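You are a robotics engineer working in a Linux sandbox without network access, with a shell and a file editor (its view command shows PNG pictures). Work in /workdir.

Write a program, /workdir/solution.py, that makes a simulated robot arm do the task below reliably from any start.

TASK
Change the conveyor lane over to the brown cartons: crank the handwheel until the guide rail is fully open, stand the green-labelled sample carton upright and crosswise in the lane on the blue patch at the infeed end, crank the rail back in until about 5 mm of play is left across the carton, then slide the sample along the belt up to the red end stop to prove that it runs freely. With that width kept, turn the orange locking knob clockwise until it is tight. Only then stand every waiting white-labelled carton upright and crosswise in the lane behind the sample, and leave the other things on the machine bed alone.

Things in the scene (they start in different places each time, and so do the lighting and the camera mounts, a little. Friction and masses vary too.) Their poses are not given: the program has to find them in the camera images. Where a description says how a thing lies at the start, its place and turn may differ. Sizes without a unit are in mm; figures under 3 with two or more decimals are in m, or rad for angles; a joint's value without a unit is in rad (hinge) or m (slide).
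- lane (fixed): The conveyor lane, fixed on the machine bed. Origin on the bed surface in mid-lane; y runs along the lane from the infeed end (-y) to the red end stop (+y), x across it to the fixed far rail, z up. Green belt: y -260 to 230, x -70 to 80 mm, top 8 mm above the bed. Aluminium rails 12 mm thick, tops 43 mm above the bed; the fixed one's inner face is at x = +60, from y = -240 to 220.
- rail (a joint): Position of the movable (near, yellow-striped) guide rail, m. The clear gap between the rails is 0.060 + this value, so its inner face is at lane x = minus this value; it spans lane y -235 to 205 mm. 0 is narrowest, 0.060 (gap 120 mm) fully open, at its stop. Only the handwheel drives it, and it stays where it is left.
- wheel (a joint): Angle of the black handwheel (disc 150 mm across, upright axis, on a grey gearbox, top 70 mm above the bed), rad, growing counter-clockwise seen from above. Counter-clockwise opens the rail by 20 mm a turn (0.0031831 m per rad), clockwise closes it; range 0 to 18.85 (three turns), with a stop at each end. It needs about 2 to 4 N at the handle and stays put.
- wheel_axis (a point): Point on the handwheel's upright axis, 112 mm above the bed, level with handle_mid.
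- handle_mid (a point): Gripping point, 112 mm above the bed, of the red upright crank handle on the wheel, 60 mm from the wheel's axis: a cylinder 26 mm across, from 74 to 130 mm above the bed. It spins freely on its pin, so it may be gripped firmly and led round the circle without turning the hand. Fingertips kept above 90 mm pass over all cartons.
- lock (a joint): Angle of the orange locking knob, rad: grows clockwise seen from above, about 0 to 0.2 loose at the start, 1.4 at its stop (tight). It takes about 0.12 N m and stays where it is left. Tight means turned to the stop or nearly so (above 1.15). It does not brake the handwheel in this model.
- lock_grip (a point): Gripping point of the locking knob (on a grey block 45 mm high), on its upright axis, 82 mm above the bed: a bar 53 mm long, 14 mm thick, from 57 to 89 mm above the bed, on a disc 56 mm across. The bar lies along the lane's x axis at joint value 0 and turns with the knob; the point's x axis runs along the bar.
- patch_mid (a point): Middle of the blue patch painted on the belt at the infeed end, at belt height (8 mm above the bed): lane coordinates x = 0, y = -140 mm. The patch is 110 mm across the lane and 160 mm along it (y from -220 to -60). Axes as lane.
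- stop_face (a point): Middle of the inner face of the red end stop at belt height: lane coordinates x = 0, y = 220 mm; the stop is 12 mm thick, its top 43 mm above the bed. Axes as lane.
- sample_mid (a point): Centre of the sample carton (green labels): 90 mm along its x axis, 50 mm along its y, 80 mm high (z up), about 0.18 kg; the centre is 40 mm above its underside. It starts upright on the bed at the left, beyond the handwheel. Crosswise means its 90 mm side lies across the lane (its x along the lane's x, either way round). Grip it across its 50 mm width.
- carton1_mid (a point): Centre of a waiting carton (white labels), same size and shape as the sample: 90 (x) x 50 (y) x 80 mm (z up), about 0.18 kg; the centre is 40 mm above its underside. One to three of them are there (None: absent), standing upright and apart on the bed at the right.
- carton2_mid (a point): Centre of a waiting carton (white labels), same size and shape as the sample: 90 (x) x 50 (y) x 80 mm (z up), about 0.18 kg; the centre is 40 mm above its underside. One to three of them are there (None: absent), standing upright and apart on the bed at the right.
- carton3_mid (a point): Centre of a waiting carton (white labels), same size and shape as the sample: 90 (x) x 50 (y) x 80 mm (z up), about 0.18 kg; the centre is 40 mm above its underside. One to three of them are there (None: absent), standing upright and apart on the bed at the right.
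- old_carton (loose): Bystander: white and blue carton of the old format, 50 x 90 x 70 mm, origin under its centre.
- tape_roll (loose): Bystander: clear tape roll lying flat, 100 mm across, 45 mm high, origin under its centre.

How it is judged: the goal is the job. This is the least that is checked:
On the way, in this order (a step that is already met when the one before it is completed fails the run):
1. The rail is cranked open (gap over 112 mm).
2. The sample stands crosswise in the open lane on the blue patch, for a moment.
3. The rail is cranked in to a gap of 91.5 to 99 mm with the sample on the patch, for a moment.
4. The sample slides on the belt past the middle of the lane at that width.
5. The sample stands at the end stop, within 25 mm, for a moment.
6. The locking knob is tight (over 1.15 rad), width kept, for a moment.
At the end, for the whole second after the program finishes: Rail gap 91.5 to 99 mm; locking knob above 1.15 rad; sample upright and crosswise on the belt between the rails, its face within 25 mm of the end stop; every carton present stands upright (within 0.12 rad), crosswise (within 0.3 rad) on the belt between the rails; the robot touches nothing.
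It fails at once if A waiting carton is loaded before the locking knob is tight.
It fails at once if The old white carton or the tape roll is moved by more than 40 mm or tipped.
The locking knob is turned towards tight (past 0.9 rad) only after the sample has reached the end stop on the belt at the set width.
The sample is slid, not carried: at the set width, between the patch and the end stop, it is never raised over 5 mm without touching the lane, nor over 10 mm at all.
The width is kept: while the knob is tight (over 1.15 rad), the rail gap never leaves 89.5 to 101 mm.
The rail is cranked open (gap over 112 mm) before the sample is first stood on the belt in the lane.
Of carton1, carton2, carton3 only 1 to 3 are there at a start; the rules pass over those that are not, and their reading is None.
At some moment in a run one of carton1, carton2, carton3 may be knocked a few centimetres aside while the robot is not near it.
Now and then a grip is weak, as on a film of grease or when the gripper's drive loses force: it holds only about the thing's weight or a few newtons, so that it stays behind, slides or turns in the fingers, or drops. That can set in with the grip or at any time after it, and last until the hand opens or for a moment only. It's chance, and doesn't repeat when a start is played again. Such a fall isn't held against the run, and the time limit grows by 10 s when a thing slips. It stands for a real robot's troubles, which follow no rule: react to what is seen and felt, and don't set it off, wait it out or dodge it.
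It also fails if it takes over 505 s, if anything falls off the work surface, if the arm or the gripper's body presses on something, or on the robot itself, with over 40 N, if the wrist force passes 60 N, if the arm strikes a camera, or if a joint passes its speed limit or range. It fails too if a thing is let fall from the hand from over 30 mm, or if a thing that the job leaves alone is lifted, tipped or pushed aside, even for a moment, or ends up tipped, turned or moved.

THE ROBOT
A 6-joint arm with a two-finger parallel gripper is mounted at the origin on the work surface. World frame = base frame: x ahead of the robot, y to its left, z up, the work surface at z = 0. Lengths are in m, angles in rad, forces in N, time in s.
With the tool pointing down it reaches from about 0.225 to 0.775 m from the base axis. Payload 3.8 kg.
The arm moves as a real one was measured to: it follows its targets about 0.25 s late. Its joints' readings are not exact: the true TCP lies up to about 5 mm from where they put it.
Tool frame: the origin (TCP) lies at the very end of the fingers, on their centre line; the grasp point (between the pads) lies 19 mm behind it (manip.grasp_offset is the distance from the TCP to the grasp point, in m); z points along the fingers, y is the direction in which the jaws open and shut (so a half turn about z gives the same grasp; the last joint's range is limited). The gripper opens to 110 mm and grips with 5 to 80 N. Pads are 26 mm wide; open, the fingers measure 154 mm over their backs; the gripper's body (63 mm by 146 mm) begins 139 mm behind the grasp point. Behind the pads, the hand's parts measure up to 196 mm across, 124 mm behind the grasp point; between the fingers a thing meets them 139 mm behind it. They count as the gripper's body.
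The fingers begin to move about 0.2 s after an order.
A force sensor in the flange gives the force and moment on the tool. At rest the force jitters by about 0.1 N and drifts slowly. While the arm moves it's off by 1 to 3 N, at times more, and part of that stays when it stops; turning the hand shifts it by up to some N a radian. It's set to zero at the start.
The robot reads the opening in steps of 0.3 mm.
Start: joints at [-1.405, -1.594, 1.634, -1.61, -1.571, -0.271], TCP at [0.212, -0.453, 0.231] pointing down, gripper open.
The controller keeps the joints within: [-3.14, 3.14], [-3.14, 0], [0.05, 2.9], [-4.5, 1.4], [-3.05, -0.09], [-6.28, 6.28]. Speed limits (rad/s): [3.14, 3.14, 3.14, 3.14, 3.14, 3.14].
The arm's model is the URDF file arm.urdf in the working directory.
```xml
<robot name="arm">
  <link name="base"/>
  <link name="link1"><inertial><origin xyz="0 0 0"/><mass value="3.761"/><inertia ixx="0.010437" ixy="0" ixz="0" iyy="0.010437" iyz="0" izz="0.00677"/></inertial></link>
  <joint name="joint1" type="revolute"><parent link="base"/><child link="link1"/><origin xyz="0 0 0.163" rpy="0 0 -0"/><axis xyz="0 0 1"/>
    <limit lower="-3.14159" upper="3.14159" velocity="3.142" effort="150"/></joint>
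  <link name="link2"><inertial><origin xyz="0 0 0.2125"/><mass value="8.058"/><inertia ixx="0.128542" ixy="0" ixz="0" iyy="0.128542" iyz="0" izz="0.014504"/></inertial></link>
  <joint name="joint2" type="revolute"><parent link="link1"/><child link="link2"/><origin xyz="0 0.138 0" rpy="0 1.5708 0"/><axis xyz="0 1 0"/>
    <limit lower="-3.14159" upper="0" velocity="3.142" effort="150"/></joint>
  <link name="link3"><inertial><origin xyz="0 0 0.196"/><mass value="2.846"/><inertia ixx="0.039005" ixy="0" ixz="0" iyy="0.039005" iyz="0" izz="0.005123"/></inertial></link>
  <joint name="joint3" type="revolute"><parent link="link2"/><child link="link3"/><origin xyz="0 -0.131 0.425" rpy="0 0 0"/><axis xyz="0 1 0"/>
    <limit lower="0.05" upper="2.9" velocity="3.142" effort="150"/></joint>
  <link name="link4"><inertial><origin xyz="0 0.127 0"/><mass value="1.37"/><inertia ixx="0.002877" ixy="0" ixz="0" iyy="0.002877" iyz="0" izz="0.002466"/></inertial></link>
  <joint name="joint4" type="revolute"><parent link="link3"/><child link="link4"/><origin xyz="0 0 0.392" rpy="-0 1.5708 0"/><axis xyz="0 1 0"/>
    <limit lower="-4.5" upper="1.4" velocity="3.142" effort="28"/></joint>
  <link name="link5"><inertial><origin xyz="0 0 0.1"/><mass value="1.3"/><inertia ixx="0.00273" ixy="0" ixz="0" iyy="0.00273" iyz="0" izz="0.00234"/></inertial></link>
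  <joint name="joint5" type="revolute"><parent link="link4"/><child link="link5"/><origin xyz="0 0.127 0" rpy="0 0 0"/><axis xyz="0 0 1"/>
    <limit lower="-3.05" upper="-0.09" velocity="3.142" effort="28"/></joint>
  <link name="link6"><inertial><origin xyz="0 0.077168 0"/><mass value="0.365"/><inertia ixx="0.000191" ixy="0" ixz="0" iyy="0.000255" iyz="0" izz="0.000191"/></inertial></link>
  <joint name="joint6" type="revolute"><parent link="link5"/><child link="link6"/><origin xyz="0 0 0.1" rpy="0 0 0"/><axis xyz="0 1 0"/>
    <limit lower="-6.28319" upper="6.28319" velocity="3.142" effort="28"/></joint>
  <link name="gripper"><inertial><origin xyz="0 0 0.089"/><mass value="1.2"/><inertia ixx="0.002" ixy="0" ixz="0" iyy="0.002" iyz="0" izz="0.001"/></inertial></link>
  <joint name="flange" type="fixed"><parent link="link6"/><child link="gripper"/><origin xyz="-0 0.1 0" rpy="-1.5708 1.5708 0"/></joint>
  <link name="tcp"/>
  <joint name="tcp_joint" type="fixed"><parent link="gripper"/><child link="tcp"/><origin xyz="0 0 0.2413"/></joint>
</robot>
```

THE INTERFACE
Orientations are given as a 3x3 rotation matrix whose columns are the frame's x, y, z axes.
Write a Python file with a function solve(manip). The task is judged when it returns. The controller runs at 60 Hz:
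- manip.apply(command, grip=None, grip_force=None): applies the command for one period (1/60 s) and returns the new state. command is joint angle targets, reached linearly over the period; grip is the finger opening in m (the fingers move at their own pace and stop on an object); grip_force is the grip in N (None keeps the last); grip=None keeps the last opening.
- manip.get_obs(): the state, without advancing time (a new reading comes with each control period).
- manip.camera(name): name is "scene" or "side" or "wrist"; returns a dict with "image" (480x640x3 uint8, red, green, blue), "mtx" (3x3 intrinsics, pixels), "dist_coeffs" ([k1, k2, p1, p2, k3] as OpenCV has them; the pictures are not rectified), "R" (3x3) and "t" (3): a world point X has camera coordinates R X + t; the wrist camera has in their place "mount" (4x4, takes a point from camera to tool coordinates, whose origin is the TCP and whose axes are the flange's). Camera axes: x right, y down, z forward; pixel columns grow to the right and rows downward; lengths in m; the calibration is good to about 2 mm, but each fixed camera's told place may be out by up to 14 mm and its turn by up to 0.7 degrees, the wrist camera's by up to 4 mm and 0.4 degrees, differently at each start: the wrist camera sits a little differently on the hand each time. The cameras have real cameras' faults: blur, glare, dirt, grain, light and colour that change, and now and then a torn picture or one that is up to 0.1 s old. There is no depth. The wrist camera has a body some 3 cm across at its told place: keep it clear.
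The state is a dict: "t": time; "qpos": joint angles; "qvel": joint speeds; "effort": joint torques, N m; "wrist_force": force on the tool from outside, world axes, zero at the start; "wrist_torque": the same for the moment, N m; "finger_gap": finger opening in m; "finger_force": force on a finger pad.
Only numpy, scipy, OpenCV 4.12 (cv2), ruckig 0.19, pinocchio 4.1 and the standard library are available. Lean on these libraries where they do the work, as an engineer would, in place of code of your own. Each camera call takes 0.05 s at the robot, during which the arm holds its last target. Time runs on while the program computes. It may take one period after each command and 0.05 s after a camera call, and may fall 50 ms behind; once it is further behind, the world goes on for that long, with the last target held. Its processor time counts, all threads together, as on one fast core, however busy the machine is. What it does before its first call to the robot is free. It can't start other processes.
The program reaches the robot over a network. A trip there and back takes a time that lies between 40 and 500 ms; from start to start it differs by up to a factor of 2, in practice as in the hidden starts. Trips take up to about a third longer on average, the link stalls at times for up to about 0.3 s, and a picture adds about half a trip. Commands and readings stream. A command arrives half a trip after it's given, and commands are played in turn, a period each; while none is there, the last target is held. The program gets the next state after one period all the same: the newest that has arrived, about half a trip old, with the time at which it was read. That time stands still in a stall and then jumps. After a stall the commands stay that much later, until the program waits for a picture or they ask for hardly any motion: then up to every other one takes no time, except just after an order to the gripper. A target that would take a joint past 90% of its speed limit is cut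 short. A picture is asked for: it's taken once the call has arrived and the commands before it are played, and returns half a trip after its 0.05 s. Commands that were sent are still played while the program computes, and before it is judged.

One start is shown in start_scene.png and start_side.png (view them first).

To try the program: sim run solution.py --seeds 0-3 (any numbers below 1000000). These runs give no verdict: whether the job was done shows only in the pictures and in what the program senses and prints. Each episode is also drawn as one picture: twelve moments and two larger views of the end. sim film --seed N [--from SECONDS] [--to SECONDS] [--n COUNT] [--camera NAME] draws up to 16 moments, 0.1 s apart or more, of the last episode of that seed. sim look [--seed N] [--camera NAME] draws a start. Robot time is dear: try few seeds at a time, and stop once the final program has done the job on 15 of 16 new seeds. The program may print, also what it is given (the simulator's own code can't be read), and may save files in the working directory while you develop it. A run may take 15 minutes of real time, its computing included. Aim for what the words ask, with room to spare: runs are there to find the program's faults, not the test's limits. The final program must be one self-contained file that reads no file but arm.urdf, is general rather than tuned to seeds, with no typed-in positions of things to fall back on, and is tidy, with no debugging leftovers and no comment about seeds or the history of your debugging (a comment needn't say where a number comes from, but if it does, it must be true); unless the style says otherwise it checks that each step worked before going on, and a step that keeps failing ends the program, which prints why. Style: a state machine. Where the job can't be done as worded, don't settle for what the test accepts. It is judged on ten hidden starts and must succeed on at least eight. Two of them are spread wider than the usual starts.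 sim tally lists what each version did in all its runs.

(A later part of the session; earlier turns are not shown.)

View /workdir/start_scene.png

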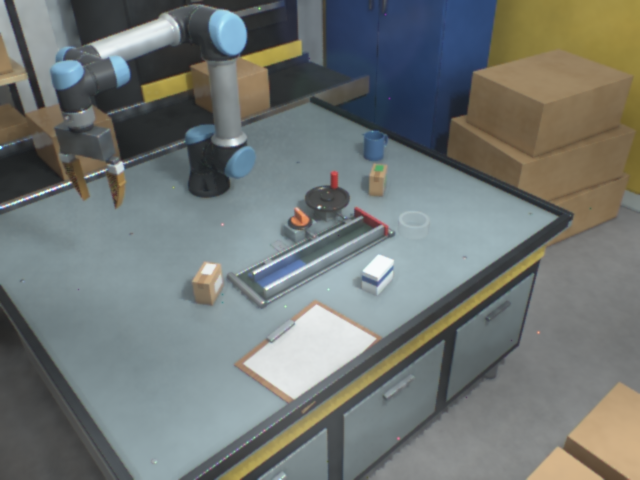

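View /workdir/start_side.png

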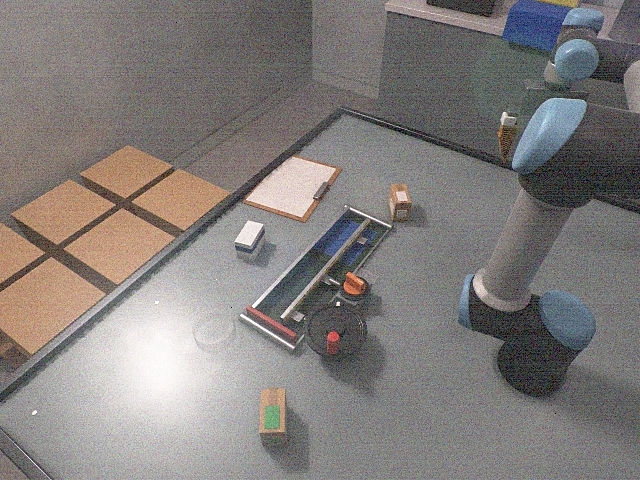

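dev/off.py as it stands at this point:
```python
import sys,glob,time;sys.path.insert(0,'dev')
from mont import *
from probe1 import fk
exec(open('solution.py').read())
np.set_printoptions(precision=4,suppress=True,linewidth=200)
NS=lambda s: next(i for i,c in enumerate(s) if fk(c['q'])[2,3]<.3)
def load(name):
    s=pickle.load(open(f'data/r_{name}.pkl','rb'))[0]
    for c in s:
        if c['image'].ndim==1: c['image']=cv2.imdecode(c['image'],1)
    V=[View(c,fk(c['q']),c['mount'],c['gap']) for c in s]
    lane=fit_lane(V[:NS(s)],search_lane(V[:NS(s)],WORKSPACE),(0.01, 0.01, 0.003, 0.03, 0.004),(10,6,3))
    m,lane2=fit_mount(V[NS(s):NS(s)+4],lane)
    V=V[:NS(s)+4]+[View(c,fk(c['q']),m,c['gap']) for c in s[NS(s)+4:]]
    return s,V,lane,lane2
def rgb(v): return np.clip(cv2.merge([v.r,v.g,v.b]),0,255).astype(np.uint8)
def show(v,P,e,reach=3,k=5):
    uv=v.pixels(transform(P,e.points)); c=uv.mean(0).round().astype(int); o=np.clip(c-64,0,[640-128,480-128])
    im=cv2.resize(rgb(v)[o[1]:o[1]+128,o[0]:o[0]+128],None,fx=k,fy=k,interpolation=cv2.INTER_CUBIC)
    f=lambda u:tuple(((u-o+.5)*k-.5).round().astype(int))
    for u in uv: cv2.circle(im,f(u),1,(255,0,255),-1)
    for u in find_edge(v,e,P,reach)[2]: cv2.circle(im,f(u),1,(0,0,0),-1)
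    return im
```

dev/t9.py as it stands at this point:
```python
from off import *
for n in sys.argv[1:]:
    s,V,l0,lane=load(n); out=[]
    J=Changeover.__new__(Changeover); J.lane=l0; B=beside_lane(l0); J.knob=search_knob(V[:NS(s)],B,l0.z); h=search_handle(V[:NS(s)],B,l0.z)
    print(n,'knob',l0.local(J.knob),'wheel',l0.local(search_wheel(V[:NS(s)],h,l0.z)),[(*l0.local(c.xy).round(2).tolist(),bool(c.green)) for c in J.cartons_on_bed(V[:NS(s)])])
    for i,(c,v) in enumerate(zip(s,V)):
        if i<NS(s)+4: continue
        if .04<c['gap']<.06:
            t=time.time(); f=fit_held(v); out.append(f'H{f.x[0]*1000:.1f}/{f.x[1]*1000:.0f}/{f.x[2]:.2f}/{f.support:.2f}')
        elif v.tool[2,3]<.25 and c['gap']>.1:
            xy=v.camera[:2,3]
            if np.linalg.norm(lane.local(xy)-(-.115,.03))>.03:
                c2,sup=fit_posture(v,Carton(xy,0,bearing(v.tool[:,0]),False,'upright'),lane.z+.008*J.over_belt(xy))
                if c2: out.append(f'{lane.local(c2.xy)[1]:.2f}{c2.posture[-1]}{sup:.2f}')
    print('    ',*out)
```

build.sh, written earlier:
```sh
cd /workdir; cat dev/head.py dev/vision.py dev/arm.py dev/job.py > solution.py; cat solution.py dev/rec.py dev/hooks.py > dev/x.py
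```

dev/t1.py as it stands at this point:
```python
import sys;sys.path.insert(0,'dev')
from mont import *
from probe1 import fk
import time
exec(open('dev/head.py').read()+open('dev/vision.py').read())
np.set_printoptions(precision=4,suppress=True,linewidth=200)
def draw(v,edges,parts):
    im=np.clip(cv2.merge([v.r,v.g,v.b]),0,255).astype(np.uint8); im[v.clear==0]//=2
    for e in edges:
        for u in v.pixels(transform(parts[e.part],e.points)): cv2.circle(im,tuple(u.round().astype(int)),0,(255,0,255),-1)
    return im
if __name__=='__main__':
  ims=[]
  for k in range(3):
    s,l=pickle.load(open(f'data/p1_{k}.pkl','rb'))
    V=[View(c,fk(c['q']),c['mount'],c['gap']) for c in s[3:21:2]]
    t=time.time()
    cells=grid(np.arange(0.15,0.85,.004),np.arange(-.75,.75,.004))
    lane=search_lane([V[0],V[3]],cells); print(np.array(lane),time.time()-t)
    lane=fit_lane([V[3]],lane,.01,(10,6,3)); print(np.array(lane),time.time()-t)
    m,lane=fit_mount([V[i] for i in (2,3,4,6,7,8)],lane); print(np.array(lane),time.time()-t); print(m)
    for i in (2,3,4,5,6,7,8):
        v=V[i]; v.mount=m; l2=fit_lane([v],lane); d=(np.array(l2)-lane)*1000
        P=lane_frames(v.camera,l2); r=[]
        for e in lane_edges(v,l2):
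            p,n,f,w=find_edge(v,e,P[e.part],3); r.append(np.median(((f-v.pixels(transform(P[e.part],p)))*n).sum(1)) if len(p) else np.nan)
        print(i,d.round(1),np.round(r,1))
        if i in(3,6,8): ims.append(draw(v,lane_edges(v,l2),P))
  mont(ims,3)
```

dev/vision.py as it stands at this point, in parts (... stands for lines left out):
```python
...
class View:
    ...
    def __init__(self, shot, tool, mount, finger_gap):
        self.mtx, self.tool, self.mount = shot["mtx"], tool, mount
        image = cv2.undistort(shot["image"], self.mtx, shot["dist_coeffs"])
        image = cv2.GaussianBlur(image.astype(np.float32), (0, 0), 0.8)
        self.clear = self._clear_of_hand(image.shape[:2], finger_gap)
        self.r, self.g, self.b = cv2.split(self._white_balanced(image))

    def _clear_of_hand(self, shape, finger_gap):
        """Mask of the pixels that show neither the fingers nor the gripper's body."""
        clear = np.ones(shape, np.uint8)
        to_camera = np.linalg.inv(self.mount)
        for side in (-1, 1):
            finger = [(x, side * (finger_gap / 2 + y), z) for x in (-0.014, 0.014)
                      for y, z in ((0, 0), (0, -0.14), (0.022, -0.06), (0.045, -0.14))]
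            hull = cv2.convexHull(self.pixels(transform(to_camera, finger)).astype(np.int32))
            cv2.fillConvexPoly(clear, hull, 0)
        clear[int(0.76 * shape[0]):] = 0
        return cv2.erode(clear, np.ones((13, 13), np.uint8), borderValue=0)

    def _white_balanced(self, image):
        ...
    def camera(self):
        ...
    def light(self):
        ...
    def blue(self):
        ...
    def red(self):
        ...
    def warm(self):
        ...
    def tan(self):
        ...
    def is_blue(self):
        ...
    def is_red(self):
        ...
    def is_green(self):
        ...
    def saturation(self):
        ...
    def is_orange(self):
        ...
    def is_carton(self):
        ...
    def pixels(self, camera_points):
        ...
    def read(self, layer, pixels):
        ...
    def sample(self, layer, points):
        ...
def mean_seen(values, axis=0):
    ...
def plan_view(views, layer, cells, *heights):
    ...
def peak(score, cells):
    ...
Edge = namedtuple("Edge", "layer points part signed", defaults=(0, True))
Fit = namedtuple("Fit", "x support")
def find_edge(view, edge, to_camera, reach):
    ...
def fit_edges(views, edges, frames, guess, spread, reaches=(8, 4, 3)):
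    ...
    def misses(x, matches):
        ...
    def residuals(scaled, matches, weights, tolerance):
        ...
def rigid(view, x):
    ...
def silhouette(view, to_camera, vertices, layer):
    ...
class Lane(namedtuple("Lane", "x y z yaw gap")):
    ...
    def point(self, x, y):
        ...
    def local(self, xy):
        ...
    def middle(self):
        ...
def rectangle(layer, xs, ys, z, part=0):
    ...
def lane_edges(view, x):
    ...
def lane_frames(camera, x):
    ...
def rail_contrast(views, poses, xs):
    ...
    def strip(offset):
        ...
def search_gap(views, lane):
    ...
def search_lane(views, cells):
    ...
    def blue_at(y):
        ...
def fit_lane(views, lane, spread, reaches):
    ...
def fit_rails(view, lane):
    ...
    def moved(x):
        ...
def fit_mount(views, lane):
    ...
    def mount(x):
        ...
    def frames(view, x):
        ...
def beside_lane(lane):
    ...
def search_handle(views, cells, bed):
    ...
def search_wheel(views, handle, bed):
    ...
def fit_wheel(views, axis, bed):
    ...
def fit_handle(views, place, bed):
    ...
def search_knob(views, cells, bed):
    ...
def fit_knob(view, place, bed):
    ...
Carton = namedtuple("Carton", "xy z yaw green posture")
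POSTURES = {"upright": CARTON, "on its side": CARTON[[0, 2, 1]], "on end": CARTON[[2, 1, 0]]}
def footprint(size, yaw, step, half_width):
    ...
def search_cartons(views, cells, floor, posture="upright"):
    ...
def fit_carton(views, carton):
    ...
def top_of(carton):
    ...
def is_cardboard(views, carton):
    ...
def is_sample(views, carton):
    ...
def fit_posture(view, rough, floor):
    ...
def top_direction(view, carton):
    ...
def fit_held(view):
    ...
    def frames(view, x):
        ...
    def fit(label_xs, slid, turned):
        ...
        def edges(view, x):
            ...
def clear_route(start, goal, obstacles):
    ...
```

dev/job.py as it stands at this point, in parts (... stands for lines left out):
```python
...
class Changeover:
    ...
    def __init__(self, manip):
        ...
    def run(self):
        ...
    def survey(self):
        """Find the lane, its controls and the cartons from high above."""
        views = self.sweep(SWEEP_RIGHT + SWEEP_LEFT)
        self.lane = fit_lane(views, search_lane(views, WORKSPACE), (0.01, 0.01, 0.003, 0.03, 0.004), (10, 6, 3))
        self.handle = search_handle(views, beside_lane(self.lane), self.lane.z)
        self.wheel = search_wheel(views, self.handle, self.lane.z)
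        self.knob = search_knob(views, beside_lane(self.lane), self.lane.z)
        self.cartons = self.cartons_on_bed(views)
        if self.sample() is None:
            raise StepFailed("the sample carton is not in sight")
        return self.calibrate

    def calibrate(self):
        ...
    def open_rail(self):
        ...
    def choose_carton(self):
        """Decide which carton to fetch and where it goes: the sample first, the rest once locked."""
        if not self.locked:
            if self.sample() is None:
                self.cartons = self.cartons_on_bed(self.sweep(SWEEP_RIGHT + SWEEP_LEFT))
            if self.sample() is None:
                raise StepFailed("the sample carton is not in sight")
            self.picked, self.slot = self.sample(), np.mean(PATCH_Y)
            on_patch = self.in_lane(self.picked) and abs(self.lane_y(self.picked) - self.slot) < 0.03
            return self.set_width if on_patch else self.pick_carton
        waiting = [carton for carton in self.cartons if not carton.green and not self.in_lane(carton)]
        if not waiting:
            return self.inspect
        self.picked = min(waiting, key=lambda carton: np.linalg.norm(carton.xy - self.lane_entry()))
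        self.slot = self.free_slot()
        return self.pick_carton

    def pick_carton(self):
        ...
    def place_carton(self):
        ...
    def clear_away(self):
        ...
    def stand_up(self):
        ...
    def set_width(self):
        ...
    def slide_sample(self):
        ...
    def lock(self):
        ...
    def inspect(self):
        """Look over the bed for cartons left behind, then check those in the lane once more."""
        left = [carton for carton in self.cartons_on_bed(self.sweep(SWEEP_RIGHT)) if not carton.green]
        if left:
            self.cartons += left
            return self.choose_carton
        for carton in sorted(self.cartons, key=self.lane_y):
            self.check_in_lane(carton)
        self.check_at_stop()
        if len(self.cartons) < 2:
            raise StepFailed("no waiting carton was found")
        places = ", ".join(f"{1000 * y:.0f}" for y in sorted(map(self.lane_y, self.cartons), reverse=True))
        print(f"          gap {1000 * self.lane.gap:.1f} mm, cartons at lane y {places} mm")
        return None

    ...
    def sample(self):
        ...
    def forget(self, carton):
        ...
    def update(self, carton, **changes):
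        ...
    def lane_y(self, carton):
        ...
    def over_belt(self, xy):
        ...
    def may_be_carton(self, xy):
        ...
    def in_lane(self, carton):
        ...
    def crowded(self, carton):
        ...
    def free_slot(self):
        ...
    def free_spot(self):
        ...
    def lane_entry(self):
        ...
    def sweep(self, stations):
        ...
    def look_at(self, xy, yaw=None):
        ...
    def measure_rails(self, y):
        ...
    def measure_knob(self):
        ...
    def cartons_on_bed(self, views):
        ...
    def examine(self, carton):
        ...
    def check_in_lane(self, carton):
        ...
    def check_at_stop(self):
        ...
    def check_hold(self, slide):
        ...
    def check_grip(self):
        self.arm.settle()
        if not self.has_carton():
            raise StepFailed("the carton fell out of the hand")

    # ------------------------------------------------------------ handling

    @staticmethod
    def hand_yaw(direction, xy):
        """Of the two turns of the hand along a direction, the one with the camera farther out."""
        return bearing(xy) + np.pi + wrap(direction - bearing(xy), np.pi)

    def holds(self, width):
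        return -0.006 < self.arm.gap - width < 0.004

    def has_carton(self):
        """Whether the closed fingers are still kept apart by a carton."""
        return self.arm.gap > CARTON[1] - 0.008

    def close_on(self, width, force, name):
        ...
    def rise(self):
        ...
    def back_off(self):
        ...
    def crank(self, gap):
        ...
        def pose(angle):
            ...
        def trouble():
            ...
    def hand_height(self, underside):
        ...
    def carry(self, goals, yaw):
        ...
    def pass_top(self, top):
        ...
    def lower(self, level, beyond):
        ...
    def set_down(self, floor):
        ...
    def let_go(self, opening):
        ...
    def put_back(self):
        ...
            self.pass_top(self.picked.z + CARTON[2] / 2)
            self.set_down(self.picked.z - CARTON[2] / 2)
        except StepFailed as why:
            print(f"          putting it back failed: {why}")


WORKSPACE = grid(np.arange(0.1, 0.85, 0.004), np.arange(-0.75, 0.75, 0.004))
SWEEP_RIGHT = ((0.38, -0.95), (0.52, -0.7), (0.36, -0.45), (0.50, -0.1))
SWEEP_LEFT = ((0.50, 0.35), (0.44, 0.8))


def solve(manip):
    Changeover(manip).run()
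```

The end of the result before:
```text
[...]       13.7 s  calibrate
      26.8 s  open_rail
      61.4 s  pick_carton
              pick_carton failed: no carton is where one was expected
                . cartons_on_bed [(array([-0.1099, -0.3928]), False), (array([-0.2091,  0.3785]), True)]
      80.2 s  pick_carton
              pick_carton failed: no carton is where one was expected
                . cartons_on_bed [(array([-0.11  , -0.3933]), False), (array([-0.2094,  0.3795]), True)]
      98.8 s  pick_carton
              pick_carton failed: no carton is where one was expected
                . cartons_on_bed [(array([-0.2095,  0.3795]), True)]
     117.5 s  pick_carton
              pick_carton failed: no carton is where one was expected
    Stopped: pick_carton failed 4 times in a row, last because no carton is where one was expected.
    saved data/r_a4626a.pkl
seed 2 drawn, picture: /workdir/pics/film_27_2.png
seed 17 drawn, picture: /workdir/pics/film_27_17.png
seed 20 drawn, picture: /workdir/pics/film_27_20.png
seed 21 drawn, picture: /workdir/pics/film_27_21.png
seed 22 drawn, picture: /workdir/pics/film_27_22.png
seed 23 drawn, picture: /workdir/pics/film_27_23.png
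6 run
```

```bash
cd /workdir; python3 - <<'E'
import sys; sys.path.insert(0,'dev')
from off import *
s,V,l0,lane=load('a4626a'); ims=[]
for i in (1,4,5,13,14,20,21,-2,-1):
    v=V[i]; ims.append(s[i]['image'][:400])
for i in (13,21,-2):
    v=V[i]; im=rgb(v); im[...,1]=np.where(v.is_carton>0,im[...,1]*.5,im[...,1]); ims.append(im[:400])
mont(ims,3)
E
```

View /workdir/m.png

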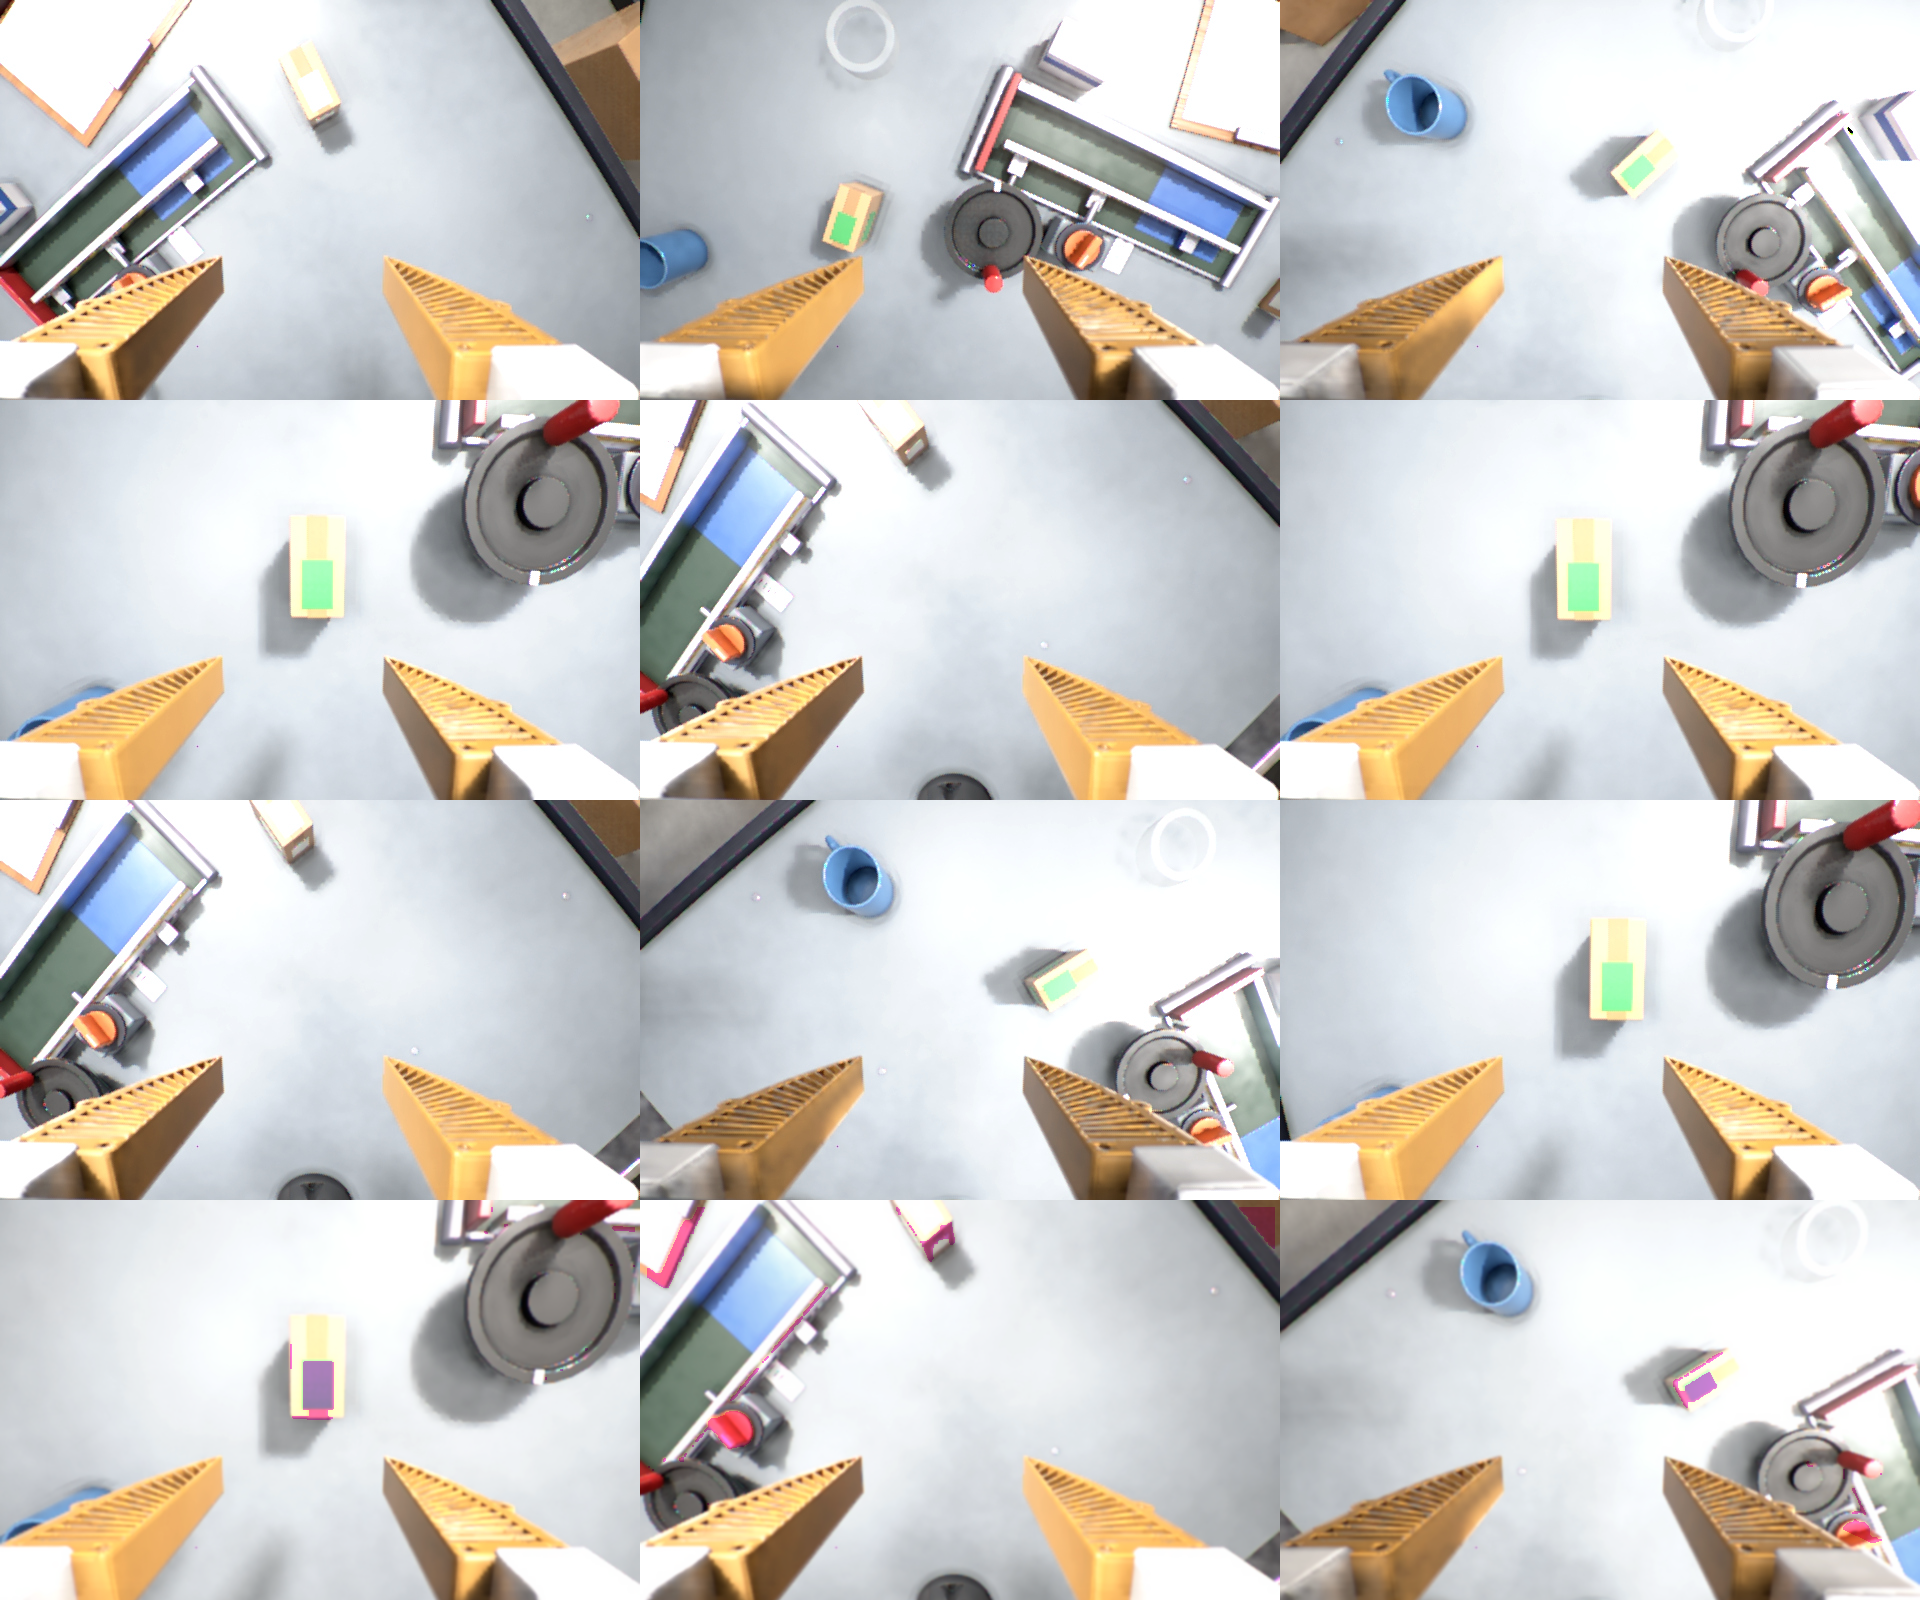

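```bash
cd /workdir; python3 - <<'E'
def sub(s,a,b):
    assert s.count(a)==1,(s.count(a),a); return s.replace(a,b)
s=open('dev/vision.py').read()
s=sub(s,'''        image = cv2.GaussianBlur(image.astype(np.float32), (0, 0), 0.8)
''','''        image = cv2.GaussianBlur(self._red_restored(image.astype(np.float32)), (0, 0), 0.8)
''')
s=sub(s,'''    def _clear_of_hand''','''    @staticmethod
    def _red_restored(image):
        """Overexposed cardboard turns yellow because red clips first; estimate red from the rest."""
        r, g, b = cv2.split(image)
        return cv2.merge([r + np.clip((r - 240) / 10, 0, 1) * np.maximum(g + 1.1 * (g - b) - r, 0), g, b])

    def _clear_of_hand''')
open('dev/vision.py','w').write(s)
j=open('dev/job.py').read()
j=sub(j,"self.cartons_on_bed(self.sweep(SWEEP_RIGHT)) if","self.cartons_on_bed(self.sweep(SWEEP_AGAIN)) if")
j=j.replace("SWEEP_RIGHT + SWEEP_LEFT","SWEEP")
j=sub(j,"SWEEP_RIGHT = ((0.38, -0.95), (0.52, -0.7), (0.36, -0.45), (0.50, -0.1))\nSWEEP_LEFT = ((0.50, 0.35), (0.44, 0.8))","SWEEP = ((0.38, -0.95), (0.52, -0.7), (0.36, -0.45), (0.50, -0.1), (0.50, 0.35), (0.44, 0.8))\nSWEEP_AGAIN = ((0.56, -0.4), (0.52, -0.95), (0.38, -0.7), (0.38, -0.2))")
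open('dev/job.py','w').write(j)
E
sh dev/build.sh; python3 dev/t9.py a4626a 491e82 cbc340 3c5acd ee8c8f 879f41 345676 s15 4085bb; python3 - <<'E'
import sys; sys.path.insert(0,'dev')
from off import *
s,V,l0,lane=load('a4626a'); ims=[]
print(s[13]['image'][130:215:12,296],s[13]['image'][130,296:340:6])
J=Changeover.__new__(Changeover); J.lane=l0; J.knob=l0.point(-.115,.03)
for a in (14,21,28): print([l0.local(c.xy) for c in J.cartons_on_bed(V[a:a+6])])
for i in (1,3,4,5,13,21,29,30,-2):
    v=V[i]; im=rgb(v); im[...,1]=np.where(v.is_carton>0,im[...,1]*.5,im[...,1]); ims.append(im[:400])
mont(ims,3)
E
```

View /workdir/m.png

```text
a4626a knob [-0.114  0.029] wheel [-0.1428  0.1687] [(-0.21, 0.38, True), (-0.05, -0.38, False)]
     0.38t1.00 0.38t0.95 0.38t1.00 0.38t0.96
491e82 knob [-0.114  0.029] wheel [-0.1441  0.172 ] [(-0.3, -0.29, False), (-0.12, -0.45, False), (-0.25, -0.15, False), (-0.22, 0.41, True)]
     0.40t0.96 0.41t1.00 H0.5/-4/0.00/0.63 H0.5/-4/0.00/0.68 0.41t1.00 H0.3/-4/0.00/0.66 H0.4/-5/0.00/0.64 0.41t1.00 H0.5/-4/0.00/0.71 H0.5/-4/0.00/0.73
cbc340 knob [-0.114  0.029] wheel [-0.144  0.172] [(-0.12, -0.45, False), (-0.29, -0.29, False), (-0.25, -0.15, False), (-0.22, 0.41, True)]
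     0.40t1.00 H-0.2/3/-0.02/0.69 H-0.0/1/-0.00/0.93 -0.14t1.00 -0.14t0.99 0.20t0.93 -0.45t1.00 H-0.1/0/-0.00/0.66 H-0.4/-2/-0.00/0.88 0.08t0.90 -0.28t0.97 H1.0/7/-0.00/0.76 H-0.1/-0/-0.00/0.80 -0.03t0.93 -0.15t1.00 H0.6/0/0.00/0.70 H-0.3/-1/-0.00/0.84 -0.15t0.96 -0.15t0.98 -0.03t0.99 0.08t0.93 0.20t1.00
3c5acd knob [-0.114  0.038] wheel [-0.1452  0.1691] [(-0.16, -0.32, False), (-0.25, -0.24, False), (-0.03, -0.34, False), (-0.14, 0.33, True)]
     0.32t1.00 H0.6/-0/0.00/0.90 H0.2/-3/-0.00/0.88 -0.14t1.00 -0.14t1.00 0.19t1.00 -0.35t0.99 H0.2/-1/0.00/0.75 H-0.5/-2/-0.00/0.90 0.08t1.00 -0.29t0.95 -0.29t1.00 H0.2/-0/-0.00/0.91 H-0.4/-2/-0.00/0.95 -0.04t1.00 -0.24t1.00 -0.24t1.00 H0.2/1/-0.00/0.76 H-0.5/-1/-0.00/0.90 -0.16t1.00 -0.16t1.00 -0.03t1.00 0.08t0.99 0.20t1.00
ee8c8f knob [-0.111  0.029] wheel [-0.1452  0.1687] [(-0.16, 0.38, True), (-0.21, -0.31, False), (-0.15, -0.18, False)]
     0.38t1.00 H1.4/9/0.00/0.85 H0.1/1/-0.00/0.96 -0.14t1.00 -0.14t1.00 0.20t0.99 -0.19t1.00 H-0.3/3/-0.00/0.97 H-0.4/1/0.00/0.97 0.08t0.97 -0.32t1.00 H-0.2/1/-0.00/0.95 H-0.4/-1/0.00/0.97 -0.03t1.00 -0.04t0.99 0.08t1.00 0.20t1.00
879f41 knob [-0.114  0.029] wheel [-0.1457  0.1691] [(-0.23, -0.49, False), (-0.06, -0.52, False), (-0.21, 0.38, True), (-0.21, -0.35, False)]
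     0.37t1.00 H0.6/-0/0.00/0.90 H-0.1/-1/-0.00/0.88 -0.14t1.00 -0.14t1.00 0.19t0.99 -0.52t0.12 -0.53t1.00 H0.3/5/-0.00/0.74 H-0.3/-4/0.00/0.89 0.08t0.98 -0.34t1.00 H0.3/1/-0.00/0.74 H-0.0/-2/0.00/0.90 -0.04t0.98 -0.49t1.00 H0.4/6/-0.00/0.69 H-0.1/-1/0.00/0.81 -0.16t0.99 -0.16t0.97 -0.04t1.00 0.08t0.98 0.20t1.00
345676 knob [-0.114  0.032] wheel [-0.1456  0.168 ] [(-0.19, -0.33, False), (-0.1, 0.41, True), (-0.2, -0.19, False), (-0.1, -0.37, False)]
     0.41t0.97 H1.5/0/-0.00/0.97 H0.9/-2/0.00/0.90 -0.14t0.99 -0.14t0.98 0.20t0.99 -0.37t0.97 H0.3/-2/-0.00/0.83 H-0.3/-1/-0.00/0.73 0.08t0.95 -0.33t1.00 H1.6/4/-0.03/0.71 H1.2/0/0.00/0.76 -0.03t1.00 -0.19t1.00 H0.7/-1/-0.00/0.82 H-0.3/-2/-0.00/0.80 -0.15t1.00 -0.15t1.00 -0.03t1.00 0.08t0.93 0.20t1.00
s15 knob [-0.114  0.032] wheel [-0.1419  0.1718] [(-0.14, 0.32, True), (-0.17, -0.2, False), (-0.27, -0.3, False)]
     0.32t0.96 H0.1/18/-0.00/0.91 0.32t1.00 H-0.1/-2/-0.00/0.97 H-0.4/-3/-0.00/0.88 -0.14t1.00 -0.14t0.99 -0.14t1.00 0.19t0.98 -0.23t1.00 H-0.2/-4/-0.00/0.97 H-0.4/-3/-0.00/0.84 0.09t0.99 -0.31t1.00 H-0.4/-2/-0.00/0.88 H-0.5/-3/0.00/0.78 -0.00t0.98 -0.00t0.98 0.09t0.98 0.13t0.49 0.20t1.00 -0.00t0.95 0.09t0.97 0.13t0.47 0.20t1.00
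4085bb knob [-0.111  0.029] wheel [-0.1444  0.1709] [(-0.23, -0.25, False), (-0.2, -0.07, False), (-0.17, 0.36, True)]
     0.36t1.00 H0.8/1/-0.00/0.92 H-0.0/0/-0.00/0.96 -0.14t1.00 -0.14t0.99 0.20t1.00 -0.26t1.00 H0.3/0/-0.00/0.82 H-0.3/-1/0.00/0.88 0.09t0.96 -0.07t1.00 H0.1/4/-0.00/0.92 -0.07t1.00 H0.2/5/-0.00/0.88 -0.07t1.00 H0.1/5/-0.00/0.86 -0.07t1.00 H0.1/5/-0.00/0.88
[[255 255 230]
 [254 255 229]
 [254 255 229]
 [253 255 224]
 [254 255 220]
 [255 255 216]
 [254 255 210]
 [255 255 207]] [[255 255 230]
 [254 255 229]
 [255 245 187]
 [255 248 193]
 [255 248 193]
 [254 250 199]
 [255 255 231]
 [255 255 231]]
[array([-0.2059,  0.3796]), array([-0.1065, -0.3916])]
[array([-0.1068, -0.3926]), array([-0.2062,  0.3807])]
[array([-0.1067, -0.3918]), array([-0.2065,  0.381 ])]
```

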